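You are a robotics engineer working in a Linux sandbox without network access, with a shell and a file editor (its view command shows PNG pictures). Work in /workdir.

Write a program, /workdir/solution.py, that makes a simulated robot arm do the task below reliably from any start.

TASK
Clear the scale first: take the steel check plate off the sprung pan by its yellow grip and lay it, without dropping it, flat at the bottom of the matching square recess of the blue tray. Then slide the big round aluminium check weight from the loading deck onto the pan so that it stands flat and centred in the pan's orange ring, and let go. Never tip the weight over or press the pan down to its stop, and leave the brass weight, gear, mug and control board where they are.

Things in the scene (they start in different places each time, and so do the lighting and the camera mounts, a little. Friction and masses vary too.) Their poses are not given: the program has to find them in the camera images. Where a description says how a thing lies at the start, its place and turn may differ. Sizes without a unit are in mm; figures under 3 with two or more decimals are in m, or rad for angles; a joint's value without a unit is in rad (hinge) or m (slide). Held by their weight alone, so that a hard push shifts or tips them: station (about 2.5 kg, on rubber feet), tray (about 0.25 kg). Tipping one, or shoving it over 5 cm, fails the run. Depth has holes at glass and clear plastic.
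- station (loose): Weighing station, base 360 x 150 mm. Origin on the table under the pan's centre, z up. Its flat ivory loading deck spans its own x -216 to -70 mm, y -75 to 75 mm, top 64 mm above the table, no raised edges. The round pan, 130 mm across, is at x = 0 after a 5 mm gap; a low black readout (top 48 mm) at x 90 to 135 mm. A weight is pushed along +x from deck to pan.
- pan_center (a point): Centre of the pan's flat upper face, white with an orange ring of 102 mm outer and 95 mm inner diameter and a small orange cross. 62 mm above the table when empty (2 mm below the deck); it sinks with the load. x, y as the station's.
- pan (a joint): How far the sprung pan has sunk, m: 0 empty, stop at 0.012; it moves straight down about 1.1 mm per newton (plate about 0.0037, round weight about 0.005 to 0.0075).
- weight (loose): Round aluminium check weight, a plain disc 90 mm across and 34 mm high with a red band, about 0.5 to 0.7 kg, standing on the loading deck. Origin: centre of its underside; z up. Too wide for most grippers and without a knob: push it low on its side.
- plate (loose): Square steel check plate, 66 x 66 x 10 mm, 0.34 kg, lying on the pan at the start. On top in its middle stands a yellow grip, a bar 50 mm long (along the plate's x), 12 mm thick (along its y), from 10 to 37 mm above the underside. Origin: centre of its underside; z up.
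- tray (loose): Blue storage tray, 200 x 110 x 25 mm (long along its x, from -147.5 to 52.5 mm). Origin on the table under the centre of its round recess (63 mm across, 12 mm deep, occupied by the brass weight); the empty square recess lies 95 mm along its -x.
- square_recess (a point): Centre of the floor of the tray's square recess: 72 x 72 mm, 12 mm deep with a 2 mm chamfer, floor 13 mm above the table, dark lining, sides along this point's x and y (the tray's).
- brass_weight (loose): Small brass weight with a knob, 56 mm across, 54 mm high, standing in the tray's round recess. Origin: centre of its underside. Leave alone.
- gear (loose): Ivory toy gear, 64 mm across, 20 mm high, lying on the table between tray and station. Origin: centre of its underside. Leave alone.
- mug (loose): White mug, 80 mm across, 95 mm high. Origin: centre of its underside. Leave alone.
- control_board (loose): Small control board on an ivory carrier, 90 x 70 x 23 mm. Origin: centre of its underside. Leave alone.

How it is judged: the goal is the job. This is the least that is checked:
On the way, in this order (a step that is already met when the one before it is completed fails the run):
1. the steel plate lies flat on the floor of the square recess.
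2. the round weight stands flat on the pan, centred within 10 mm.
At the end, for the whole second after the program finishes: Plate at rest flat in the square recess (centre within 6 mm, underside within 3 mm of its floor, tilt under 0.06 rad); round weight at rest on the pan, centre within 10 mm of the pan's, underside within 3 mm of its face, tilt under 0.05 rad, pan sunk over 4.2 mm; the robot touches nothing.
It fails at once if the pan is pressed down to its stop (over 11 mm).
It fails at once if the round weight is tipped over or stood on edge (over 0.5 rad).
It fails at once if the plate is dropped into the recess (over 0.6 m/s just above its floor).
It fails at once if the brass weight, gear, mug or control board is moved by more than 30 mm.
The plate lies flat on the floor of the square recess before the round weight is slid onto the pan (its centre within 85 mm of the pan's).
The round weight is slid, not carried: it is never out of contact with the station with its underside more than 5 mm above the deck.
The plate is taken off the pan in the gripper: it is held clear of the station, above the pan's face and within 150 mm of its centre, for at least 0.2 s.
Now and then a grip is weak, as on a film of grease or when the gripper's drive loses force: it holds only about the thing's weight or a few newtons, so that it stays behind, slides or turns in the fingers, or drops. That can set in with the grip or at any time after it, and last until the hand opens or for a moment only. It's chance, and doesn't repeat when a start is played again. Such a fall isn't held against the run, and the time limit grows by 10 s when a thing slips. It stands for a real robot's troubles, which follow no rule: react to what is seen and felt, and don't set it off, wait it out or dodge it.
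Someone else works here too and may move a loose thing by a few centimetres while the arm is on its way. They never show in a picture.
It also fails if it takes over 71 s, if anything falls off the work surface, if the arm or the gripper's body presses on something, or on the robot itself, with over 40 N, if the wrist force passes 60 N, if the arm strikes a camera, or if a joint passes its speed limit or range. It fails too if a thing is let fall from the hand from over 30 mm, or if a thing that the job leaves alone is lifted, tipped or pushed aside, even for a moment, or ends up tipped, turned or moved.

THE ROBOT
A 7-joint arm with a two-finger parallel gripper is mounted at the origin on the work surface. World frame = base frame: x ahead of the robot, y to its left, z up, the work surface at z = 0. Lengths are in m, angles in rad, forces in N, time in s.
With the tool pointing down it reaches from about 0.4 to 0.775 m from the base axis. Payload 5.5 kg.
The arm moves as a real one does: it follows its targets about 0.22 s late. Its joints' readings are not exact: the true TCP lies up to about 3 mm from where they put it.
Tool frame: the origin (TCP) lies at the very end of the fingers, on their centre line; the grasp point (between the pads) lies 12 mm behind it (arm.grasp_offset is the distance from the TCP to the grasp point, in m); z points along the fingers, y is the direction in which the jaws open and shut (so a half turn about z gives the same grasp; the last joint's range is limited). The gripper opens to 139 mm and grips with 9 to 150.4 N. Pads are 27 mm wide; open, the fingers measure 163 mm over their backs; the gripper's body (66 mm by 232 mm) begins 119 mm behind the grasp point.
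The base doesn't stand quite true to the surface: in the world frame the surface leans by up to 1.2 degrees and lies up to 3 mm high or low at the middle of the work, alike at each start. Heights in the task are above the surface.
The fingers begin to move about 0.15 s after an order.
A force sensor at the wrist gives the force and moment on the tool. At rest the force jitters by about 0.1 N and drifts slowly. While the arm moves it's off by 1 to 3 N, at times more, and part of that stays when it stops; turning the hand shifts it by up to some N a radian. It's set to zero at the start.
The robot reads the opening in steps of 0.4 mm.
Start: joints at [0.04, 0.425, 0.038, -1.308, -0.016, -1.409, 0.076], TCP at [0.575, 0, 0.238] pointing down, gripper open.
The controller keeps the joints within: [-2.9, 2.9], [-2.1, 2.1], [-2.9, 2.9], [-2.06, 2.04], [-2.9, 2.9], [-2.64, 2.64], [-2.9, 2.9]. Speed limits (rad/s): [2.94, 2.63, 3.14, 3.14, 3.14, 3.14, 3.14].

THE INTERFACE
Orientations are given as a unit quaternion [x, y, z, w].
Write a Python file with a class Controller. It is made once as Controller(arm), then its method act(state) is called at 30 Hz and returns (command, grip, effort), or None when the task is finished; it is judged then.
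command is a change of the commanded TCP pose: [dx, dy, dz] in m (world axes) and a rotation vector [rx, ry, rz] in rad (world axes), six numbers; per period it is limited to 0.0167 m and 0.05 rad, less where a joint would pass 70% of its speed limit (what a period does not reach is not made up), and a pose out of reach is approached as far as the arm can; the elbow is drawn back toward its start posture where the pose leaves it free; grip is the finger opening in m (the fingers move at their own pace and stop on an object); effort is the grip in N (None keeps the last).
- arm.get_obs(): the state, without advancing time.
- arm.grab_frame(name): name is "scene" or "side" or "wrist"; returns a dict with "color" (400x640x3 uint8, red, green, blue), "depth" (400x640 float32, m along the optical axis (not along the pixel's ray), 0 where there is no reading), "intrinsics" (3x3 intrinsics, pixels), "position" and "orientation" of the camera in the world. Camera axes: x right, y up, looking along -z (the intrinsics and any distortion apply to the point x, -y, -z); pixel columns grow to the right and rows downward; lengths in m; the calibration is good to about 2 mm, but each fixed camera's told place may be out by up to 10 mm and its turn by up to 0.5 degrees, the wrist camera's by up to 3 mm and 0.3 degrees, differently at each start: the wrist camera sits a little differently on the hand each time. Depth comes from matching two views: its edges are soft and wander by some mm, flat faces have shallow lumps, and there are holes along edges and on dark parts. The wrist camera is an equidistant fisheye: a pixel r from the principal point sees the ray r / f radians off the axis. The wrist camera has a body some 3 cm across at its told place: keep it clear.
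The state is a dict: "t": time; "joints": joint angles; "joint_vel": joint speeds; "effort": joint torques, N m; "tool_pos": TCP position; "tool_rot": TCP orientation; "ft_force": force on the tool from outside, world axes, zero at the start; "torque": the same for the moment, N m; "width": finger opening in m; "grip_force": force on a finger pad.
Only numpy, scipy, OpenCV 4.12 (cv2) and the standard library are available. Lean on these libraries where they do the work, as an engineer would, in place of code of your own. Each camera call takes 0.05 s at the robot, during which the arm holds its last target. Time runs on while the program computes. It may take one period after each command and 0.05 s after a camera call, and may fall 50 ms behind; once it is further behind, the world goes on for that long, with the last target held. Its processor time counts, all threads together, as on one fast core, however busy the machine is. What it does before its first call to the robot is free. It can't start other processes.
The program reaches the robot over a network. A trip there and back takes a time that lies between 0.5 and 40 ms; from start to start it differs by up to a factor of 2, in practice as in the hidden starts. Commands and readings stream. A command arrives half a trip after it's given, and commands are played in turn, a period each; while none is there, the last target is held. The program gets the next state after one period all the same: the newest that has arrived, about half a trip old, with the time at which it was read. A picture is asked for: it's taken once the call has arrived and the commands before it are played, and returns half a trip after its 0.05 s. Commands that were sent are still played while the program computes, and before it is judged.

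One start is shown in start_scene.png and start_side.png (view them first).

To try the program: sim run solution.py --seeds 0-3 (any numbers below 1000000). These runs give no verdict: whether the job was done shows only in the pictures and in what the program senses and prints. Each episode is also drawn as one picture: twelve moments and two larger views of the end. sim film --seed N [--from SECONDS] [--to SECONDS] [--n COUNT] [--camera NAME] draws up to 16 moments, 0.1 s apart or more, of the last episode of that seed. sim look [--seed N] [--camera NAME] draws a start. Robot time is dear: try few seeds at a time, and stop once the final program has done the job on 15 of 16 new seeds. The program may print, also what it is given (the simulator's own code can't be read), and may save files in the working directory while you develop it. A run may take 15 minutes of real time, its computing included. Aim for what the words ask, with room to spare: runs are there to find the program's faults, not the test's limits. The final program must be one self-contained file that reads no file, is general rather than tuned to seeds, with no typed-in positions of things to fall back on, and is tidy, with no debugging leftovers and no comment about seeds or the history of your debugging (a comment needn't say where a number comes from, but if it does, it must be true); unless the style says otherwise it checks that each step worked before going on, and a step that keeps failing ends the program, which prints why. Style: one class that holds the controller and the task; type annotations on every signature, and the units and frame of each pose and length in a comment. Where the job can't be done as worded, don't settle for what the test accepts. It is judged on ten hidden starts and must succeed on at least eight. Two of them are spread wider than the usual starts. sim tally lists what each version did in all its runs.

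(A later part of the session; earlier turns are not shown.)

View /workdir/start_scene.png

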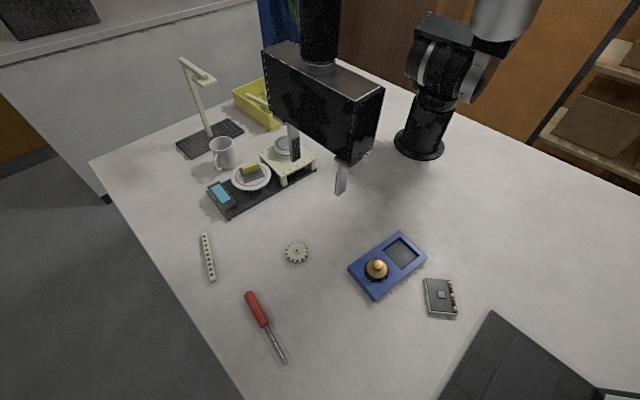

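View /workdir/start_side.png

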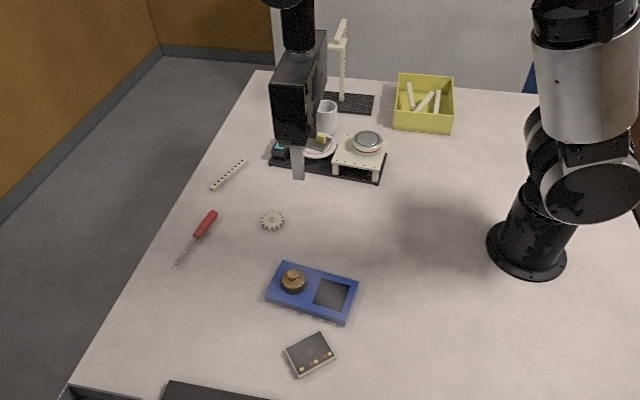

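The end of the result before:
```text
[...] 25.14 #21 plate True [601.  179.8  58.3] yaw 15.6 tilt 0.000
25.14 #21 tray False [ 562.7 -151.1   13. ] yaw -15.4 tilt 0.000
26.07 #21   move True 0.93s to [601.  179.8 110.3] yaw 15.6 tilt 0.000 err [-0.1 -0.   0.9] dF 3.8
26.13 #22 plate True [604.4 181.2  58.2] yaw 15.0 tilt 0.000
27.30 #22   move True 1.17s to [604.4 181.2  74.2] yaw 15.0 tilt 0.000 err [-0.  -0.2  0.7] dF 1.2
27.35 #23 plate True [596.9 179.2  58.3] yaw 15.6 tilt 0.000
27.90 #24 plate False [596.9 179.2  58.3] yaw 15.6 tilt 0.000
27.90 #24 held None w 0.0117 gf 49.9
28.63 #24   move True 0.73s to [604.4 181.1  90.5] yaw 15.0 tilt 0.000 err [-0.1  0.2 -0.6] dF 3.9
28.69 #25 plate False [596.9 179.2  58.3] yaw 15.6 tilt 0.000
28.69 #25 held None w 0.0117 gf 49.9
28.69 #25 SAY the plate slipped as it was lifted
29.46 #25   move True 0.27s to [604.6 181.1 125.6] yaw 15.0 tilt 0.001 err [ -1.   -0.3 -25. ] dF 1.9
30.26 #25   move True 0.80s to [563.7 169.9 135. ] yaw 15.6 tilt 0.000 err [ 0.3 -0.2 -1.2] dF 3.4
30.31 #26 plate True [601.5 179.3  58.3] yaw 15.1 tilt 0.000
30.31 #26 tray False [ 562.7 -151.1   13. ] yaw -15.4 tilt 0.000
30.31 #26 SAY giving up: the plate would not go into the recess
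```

```bash
cd /workdir; cat > crops.py <<'E'
import pickle,sys,cv2,numpy as np
out=[]
for a in sys.argv[1:]:
    fn,idx=a.split(':'); rec=pickle.load(open(fn,'rb'))[0]
    for i in map(int,idx.split(',')):
        f=rec[i][1]; c=f['color'][100:270,215:395]; d=f['depth'][100:270,215:395]
        z=lambda a:cv2.resize(a,None,fx=2,fy=2,interpolation=cv2.INTER_NEAREST)
        dc=cv2.applyColorMap(np.clip((d-0.2)/0.12*255,0,255).astype(np.uint8),cv2.COLORMAP_TURBO); dc[d==0]=0
        y=np.clip((c[...,1].astype(int)-c[...,2])*3,0,255).astype(np.uint8)
        out.append(np.vstack([z(c[...,::-1]),z(dc),z(cv2.applyColorMap(y,cv2.COLORMAP_TURBO))]))
cv2.imwrite('m.png',np.hstack(out))
E
python3 crops.py data/r214322581.pkl:3,6,7 data/r214322584.pkl:2,3,5
python3 - <<'E'
import pickle,numpy as np
np.set_printoptions(precision=1,suppress=True,linewidth=170)
rec,log,_=pickle.load(open('data/r214322581.pkl','rb'))
for s,p in log:
    if 14.6<s['t']<15.6: print(round(s['t'],2),p*1e3,s['tool_pos']*1e3,s['ft_force'])
for s,p in log[::3]:
    if 23.3<s['t']<27.3 or 32<s['t']<36: print(round(s['t'],2),p*1e3,s['tool_pos']*1e3,s['ft_force'],s['torque']*10,round(s['width']*1e3,1),round(s['grip_force'],1))
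E
```

View /workdir/m.png

View /workdir/pics/film_4_1.png

```text
14.62 [569.  276.2  28.1] [569.  276.1  29.6] [-1.2  0.7 -3.1]
14.66 [569.  276.2  27.9] [569.  276.1  29.4] [-1.2  0.5 -3.1]
14.69 [569.  276.2  27.8] [569.  276.1  29.2] [-1.2  0.4 -3.1]
14.72 [569.  276.2  27.6] [569.  276.1  29. ] [-1.2  0.4 -2.9]
14.76 [569.  276.2  27.4] [569.  276.1  28.8] [-1.1  0.6 -3. ]
14.79 [569.  276.2  27.2] [569.  276.1  28.6] [-1.1  0.2 -2.9]
14.82 [569.  276.2  27. ] [569.  276.1  28.4] [-1.2  0.3 -2.8]
14.86 [569.  276.2  26.8] [569.  276.1  28.2] [-1.2  0.5 -2.8]
14.89 [569.  276.2  26.6] [569.  276.1  28. ] [-1.2  0.4 -3. ]
14.93 [569.  276.2  26.4] [569.  276.1  27.8] [-1.5  0.4 -2.9]
14.96 [569.  276.2  26.2] [569.  276.1  27.6] [-1.6  0.4 -3. ]
14.99 [569.  276.2  26. ] [569.  276.1  27.4] [-1.4  0.4 -2.7]
15.03 [569.  276.2  25.8] [569.  276.1  27.2] [-1.4 -0.  -2.9]
15.06 [569.  276.2  25.6] [569.  276.1  27. ] [-1.4  0.4 -3. ]
15.09 [569.  276.2  25.4] [569.  276.1  26.9] [-1.5  0.3 -0.6]
15.12 [569.  276.1  26.8] [569.  276.1  26.8] [-4.7  0.7 15.4]
15.16 [569.  276.1  26.8] [569.  276.1  26.8] [-4.2  1.1 15.4]
15.19 [569.  276.1  26.8] [569.  276.1  26.8] [-4.   0.7 13.4]
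15.22 [569.  276.1  26.8] [569.  276.1  26.8] [-3.5  0.8 11.6]
15.26 [569.  276.1  26.8] [569.  276.1  26.8] [-2.8  0.9  9.7]
15.29 [569.  276.1  26.8] [569.  276.1  26.8] [-2.3  1.   8.3]
15.32 [569.  276.1  26.8] [569.  276.1  26.8] [-1.7  1.1  6.8]
15.36 [569.  276.1  26.8] [569.  276.1  26.8] [-1.3  1.2  5.6]
15.39 [569.  276.1  26.8] [569.  276.1  26.8] [-0.9  1.3  4.4]
15.43 [569.  276.1  26.8] [569.  276.1  26.8] [-0.4  1.3  3.5]
15.46 [569.  276.1  26.8] [569.  276.1  26.8] [-0.1  1.5  2.8]
15.54 [569.  276.1  26.8] [569.  276.1  26.8] [-1.4  1.1  4.8]
15.57 [569.  276.1  26.8] [569.  276.1  26.8] [-3.1  0.6  7.5]
23.31 [ 404.6 -222.3   71.3] [ 404.3 -222.6   72. ] [0.4 0.3 0.3] [0.2 0.1 0.1] 50.0 0.0
23.47 [ 408.2 -221.7   71.3] [ 404.3 -222.6   71.7] [0.5 0.4 0.4] [0.2 0.1 0.1] 50.0 0.0
23.57 [ 413.2 -220.8   71.3] [ 404.6 -222.4   71.2] [-0.8  0.8 -0.1] [0.5 1.1 0.1] 50.0 0.0
23.67 [ 418.1 -219.9   71.4] [ 407.8 -222.4   71.3] [-0.3 -0.2  0.3] [-0.1  0.3  0.1] 50.0 0.0
23.77 [ 423.  -219.1   71.4] [ 411.9 -221.4   71.2] [0.3 0.1 0. ] [0.2 0.4 0.1] 50.0 0.0
23.87 [ 427.9 -218.2   71.4] [ 416.4 -220.5   71.1] [-0.1  0.4 -0.2] [0.3 0.3 0.1] 50.0 0.0
23.97 [ 432.8 -217.4   71.5] [ 420.2 -219.7   71.1] [-4.1 -1.3  1.5] [-6.1 12.2 -1.4] 50.0 2.4
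24.07 [ 437.7 -216.5   71.5] [ 424.9 -219.1   71.2] [-4.  -1.8  0. ] [-5.7 10.1 -1.3] 50.0 2.0
24.17 [ 442.6 -215.6   71.5] [ 430.4 -218.    71.3] [-3.7 -0.7  0.4] [-2.9  9.7 -0.3] 50.0 1.7
24.27 [ 447.5 -214.8   71.6] [ 435.1 -216.8   71.3] [-3.8 -0.7  1.1] [-2.1 12.  -0. ] 50.0 2.0
24.37 [ 452.4 -213.9   71.6] [ 440.2 -216.    71.4] [-3.9 -0.4 -0.5] [-1.6 11.2  0.1] 50.0 1.9
24.47 [ 457.4 -213.    71.7] [ 445.3 -215.1   71.5] [-3.1 -0.6 -0.7] [-1.5 10.2 -0. ] 50.0 1.7
24.57 [ 462.3 -212.2   71.7] [ 450.3 -214.3   71.6] [-3.8 -0.5 -0.7] [-1.4 10.1  0.1] 50.0 1.7
24.67 [ 467.2 -211.3   71.7] [ 455.2 -213.5   71.6] [-3.6  0.2 -0.8] [-1.4 10.2  0. ] 50.0 1.7
24.77 [ 472.1 -210.4   71.8] [ 460.1 -212.7   71.7] [-2.6 -0.4 -1. ] [-1.5 10.2  0. ] 50.0 1.7
24.87 [ 477.  -209.6   71.8] [ 465.  -211.8   71.7] [-3.7 -0.6 -0.3] [-1.6 10.5 -0.1] 50.0 1.8
24.97 [ 481.9 -208.7   71.8] [ 469.9 -211.    71.8] [-3.5 -0.6 -1.1] [-1.6 11.   0. ] 50.0 1.8
25.07 [ 484.4 -208.3   71.9] [ 474.8 -210.1   71.8] [-3.7 -0.6  0.4] [-1.6 11.4 -0. ] 50.0 1.9
25.17 [ 484.4 -208.3   71.9] [ 479.  -209.4   71.8] [-4.7 -0.5  3.5] [-2.2 14.6  0. ] 50.0 2.5
25.27 [ 484.4 -208.3   71.9] [ 481.1 -209.    71.7] [-7.8 -0.5  7. ] [-2.5 21.7  0.1] 50.0 3.6
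25.37 [ 484.4 -208.3   71.9] [ 482.4 -208.9   71.7] [-6.8 -0.4  4.4] [-2.2 18.5  0.1] 50.0 3.1
25.47 [ 484.4 -208.3   71.9] [ 483.5 -208.7   71.8] [-4.5 -0.8  1.3] [-2.8 12.7 -0.1] 50.0 2.2
25.62 [ 486.3 -208.    71.9] [ 484.2 -208.5   71.9] [-4.1 -0.8  0.4] [-3.3 12.  -0.2] 50.0 2.1
25.72 [ 490.3 -207.4   71.9] [ 484.8 -208.4   72. ] [-3.4 -0.5 -1.1] [-1.9 10.6  0. ] 50.0 1.7
25.82 [ 494.2 -206.7   72. ] [ 486.8 -208.    72.1] [-3.7  0.1 -1.2] [-1.5  9.7  0.1] 50.0 1.6
25.92 [ 498.1 -206.1   72. ] [ 489.6 -207.5   72.1] [-3.3 -0.1 -0.7] [-1.5 10.2  0.1] 50.0 1.7
26.02 [ 502.1 -205.5   72.1] [ 492.8 -207.    72. ] [-5.2 -0.7  2.3] [-1.7 14.6  0. ] 50.0 2.4
26.12 [ 506.  -204.9   72.1] [ 496.1 -206.6   71.9] [-6.4 -0.9  2.9] [-1.8 17.2  0.1] 50.0 2.8
26.22 [ 509.9 -204.2   72.2] [ 499.9 -206.    72. ] [-5.4 -0.2  2.8] [-2.  16.   0.2] 50.0 2.7
26.32 [ 513.8 -203.6   72.2] [ 503.9 -205.4   72.1] [-5.2 -0.4  3.2] [-2.1 16.4  0.1] 50.0 2.8
26.42 [ 517.8 -203.    72.3] [ 507.7 -204.8   72.1] [-6.9 -1.   3.8] [-2.2 17.9 -0. ] 50.0 3.0
26.52 [ 521.7 -202.4   72.3] [ 511.5 -204.3   72.2] [-6.7 -0.9  4.8] [-2.8 19.4 -0.1] 50.0 3.2
26.62 [ 525.6 -201.7   72.4] [ 515.2 -203.7   72.3] [-7.9 -0.6  6.2] [-2.5 21.5  0. ] 50.0 3.6
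26.72 [ 529.6 -201.1   72.4] [ 518.9 -203.2   72.4] [-9.8 -0.7  9. ] [-2.4 24.8  0.2] 50.0 4.3
26.82 [ 522.6 -202.8   72.5] [ 522.6 -202.8   72.5] [-10.6  -1.3  10.9] [-2.5 27.1  0.2] 50.0 5.1
26.92 [ 522.6 -202.8   72.5] [ 525.7 -202.3   72.3] [-8.3 -0.7 12.2] [-3.6 24.2 -0.1] 50.0 5.9
27.02 [ 522.6 -202.8   72.5] [ 525.5 -202.3   72.1] [-3.6 -2.   6.6] [-6.2 10.2 -0.3] 50.0 3.3
27.12 [ 522.6 -202.8   72.5] [ 524.9 -202.1   71.8] [ 0.3 -0.6  0.4] [-1.5  0.2 -0.2] 50.0 0.3
27.22 [ 519.7 -203.2   72.1] [ 523.9 -201.8   71.8] [ 0.4  0.  -0.2] [0.2 0.2 0.1] 50.0 0.0
32.08 [ 510.9 -201.5   72.4] [ 509.2 -201.9   72.9] [-0.1  0.6 -0.1] [0.2 0.3 0.1] 50.0 0.0
32.17 [ 514.8 -201.    72.5] [ 509.1 -201.8   72.5] [-0.6  0.5 -0.3] [0.4 0.9 0. ] 50.0 0.0
32.27 [ 518.6 -200.4   72.5] [ 510.9 -202.    72.4] [-0.1 -0.1  0.2] [0.1 0.1 0.1] 50.0 0.0
32.38 [ 522.5 -199.9   72.5] [ 513.8 -201.7   72.5] [0.  1.1 0. ] [0.2 0.4 0.1] 50.0 0.0
32.48 [ 526.3 -199.4   72.6] [ 517.3 -200.9   72.4] [-0.2  0.5  0.1] [0.2 0.2 0.1] 50.0 0.0
32.58 [ 530.2 -198.9   72.6] [ 521.  -200.3   72.3] [ 0.2  0.1 -0.3] [0.2 0.3 0. ] 50.0 0.0
32.67 [ 533.1 -198.5   72.6] [ 524.3 -199.8   72.3] [-2.4 -0.7  0.7] [-2.7  6.9 -0.8] 50.0 1.3
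32.77 [ 533.4 -198.4   72.6] [ 527.8 -199.5   72.3] [-2.1 -0.4 -0.3] [-2.7  5.2 -0.6] 50.0 1.0
32.88 [ 533.4 -198.4   72.6] [ 530.6 -198.9   72.2] [-1.7 -0.3  0.2] [-1.8  5.7 -0.2] 50.0 1.0
32.98 [ 533.4 -198.4   72.6] [ 531.9 -198.6   72.2] [-1.9 -0.1 -0.6] [-1.1  5.6  0. ] 50.0 0.8
33.08 [ 533.6 -198.4   72.6] [ 532.7 -198.5   72.5] [-1.8 -0.1 -1.4] [-0.6  4.8  0. ] 50.0 0.9
33.28 [ 534.9 -198.2   72.6] [ 533.3 -198.5   72.7] [-1.5  0.1 -1.5] [0.  5.  0.1] 50.0 0.9
33.38 [ 536.4 -198.    72.6] [ 533.7 -198.5   72.8] [-1.9 -0.  -1.7] [-0.   5.1  0.1] 50.0 0.9
33.48 [ 537.8 -197.8   72.7] [ 534.7 -198.4   72.8] [-2.   0.2 -1.8] [-0.2  4.9  0.1] 50.0 0.9
33.58 [ 539.3 -197.6   72.7] [ 536.  -198.2   72.7] [-2.1  0.2 -1.6] [-0.5  4.9  0.1] 50.0 0.9
33.68 [ 540.8 -197.4   72.7] [ 537.3 -198.    72.6] [-1.5  0.2 -1.6] [-0.5  5.   0.1] 50.0 0.9
33.78 [ 542.3 -197.2   72.7] [ 538.7 -197.8   72.6] [-1.3  0.1 -1.8] [-0.5  5.   0. ] 50.0 0.9
33.88 [ 543.7 -197.    72.7] [ 540.2 -197.6   72.7] [-1.7 -0.1 -1.7] [-0.4  4.9  0. ] 50.0 0.9
33.98 [ 545.2 -196.8   72.7] [ 541.6 -197.4   72.7] [-1.2 -0.3 -1.9] [-0.4  4.8  0. ] 50.0 0.9
34.08 [ 546.7 -196.6   72.8] [ 543.1 -197.2   72.7] [-1.3  0.1 -1.9] [-0.4  4.6  0. ] 50.0 0.8
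34.18 [ 548.2 -196.4   72.8] [ 544.6 -197.    72.7] [-1.5  0.  -2. ] [-0.5  4.8  0. ] 50.0 0.9
34.28 [ 549.7 -196.2   72.8] [ 546.1 -196.8   72.8] [-1.6 -0.1 -1.6] [-0.5  4.5 -0. ] 50.0 0.8
34.38 [ 551.1 -196.    72.8] [ 547.5 -196.6   72.8] [-1.8 -0.3 -1.8] [-0.4  4.7  0. ] 50.0 0.9
34.48 [ 552.6 -195.8   72.8] [ 549.  -196.4   72.8] [-1.4 -0.2 -1.5] [-0.5  4.7 -0.1] 50.0 0.9
34.58 [ 554.1 -195.5   72.8] [ 550.5 -196.2   72.8] [-1.6 -0.1 -1.1] [-0.5  4.6  0. ] 50.0 0.8
34.68 [ 555.6 -195.3   72.9] [ 552.  -196.    72.8] [-1.3 -0.2 -1.4] [-0.5  4.5  0. ] 50.0 0.8
34.78 [ 557.  -195.1   72.9] [ 553.6 -195.8   72.9] [-1.2 -0.1 -1.1] [-0.1  2.9  0.1] 50.0 0.5
34.88 [ 558.5 -194.9   72.9] [ 555.  -195.6   72.9] [-1.1 -0.2 -1.2] [-0.3  4.2  0.1] 50.0 0.9
34.98 [ 560.  -194.7   72.9] [ 556.5 -195.4   72.9] [-1.2 -0.2 -0.3] [-0.4  4.   0. ] 50.0 0.9
35.08 [ 561.5 -194.5   72.9] [ 557.9 -195.2   72.9] [-1.1 -0.1 -0.5] [-0.4  4.   0. ] 50.0 0.9
35.18 [ 563.  -194.3   72.9] [ 559.4 -194.9   72.9] [-1.4 -0.  -0.4] [-0.4  4.   0.1] 50.0 0.9
35.28 [ 564.4 -194.1   72.9] [ 560.8 -194.7   72.9] [-1.4  0.  -0.6] [-0.4  4.1  0.1] 50.0 0.9
35.38 [ 565.4 -194.    73. ] [ 562.3 -194.5   72.9] [-1.3  0.3 -0.7] [-0.4  4.1  0.1] 50.0 0.9
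35.48 [ 565.4 -194.    73. ] [ 563.7 -194.3   72.9] [-1.1 -0.  -0. ] [-0.4  3.9  0. ] 50.0 0.9
35.58 [ 565.4 -194.    73. ] [ 564.6 -194.2   72.8] [-1.4 -0.  -0.5] [-0.5  4.   0. ] 50.0 0.9
35.79 [ 566.1 -193.8   73. ] [ 565.3 -194.1   73. ] [-1.5  0.1 -0.3] [-0.3  4.   0. ] 50.0 0.9
35.89 [ 568.  -193.4   73. ] [ 565.5 -194.1   73.1] [-1.8  0.2 -0.4] [-0.1  4.3  0.1] 50.0 0.9
35.99 [ 569.9 -193.    73. ] [ 566.3 -194.    73.2] [-1.8 -0.1 -0.1] [-0.3  4.3  0.1] 50.0 0.9
```

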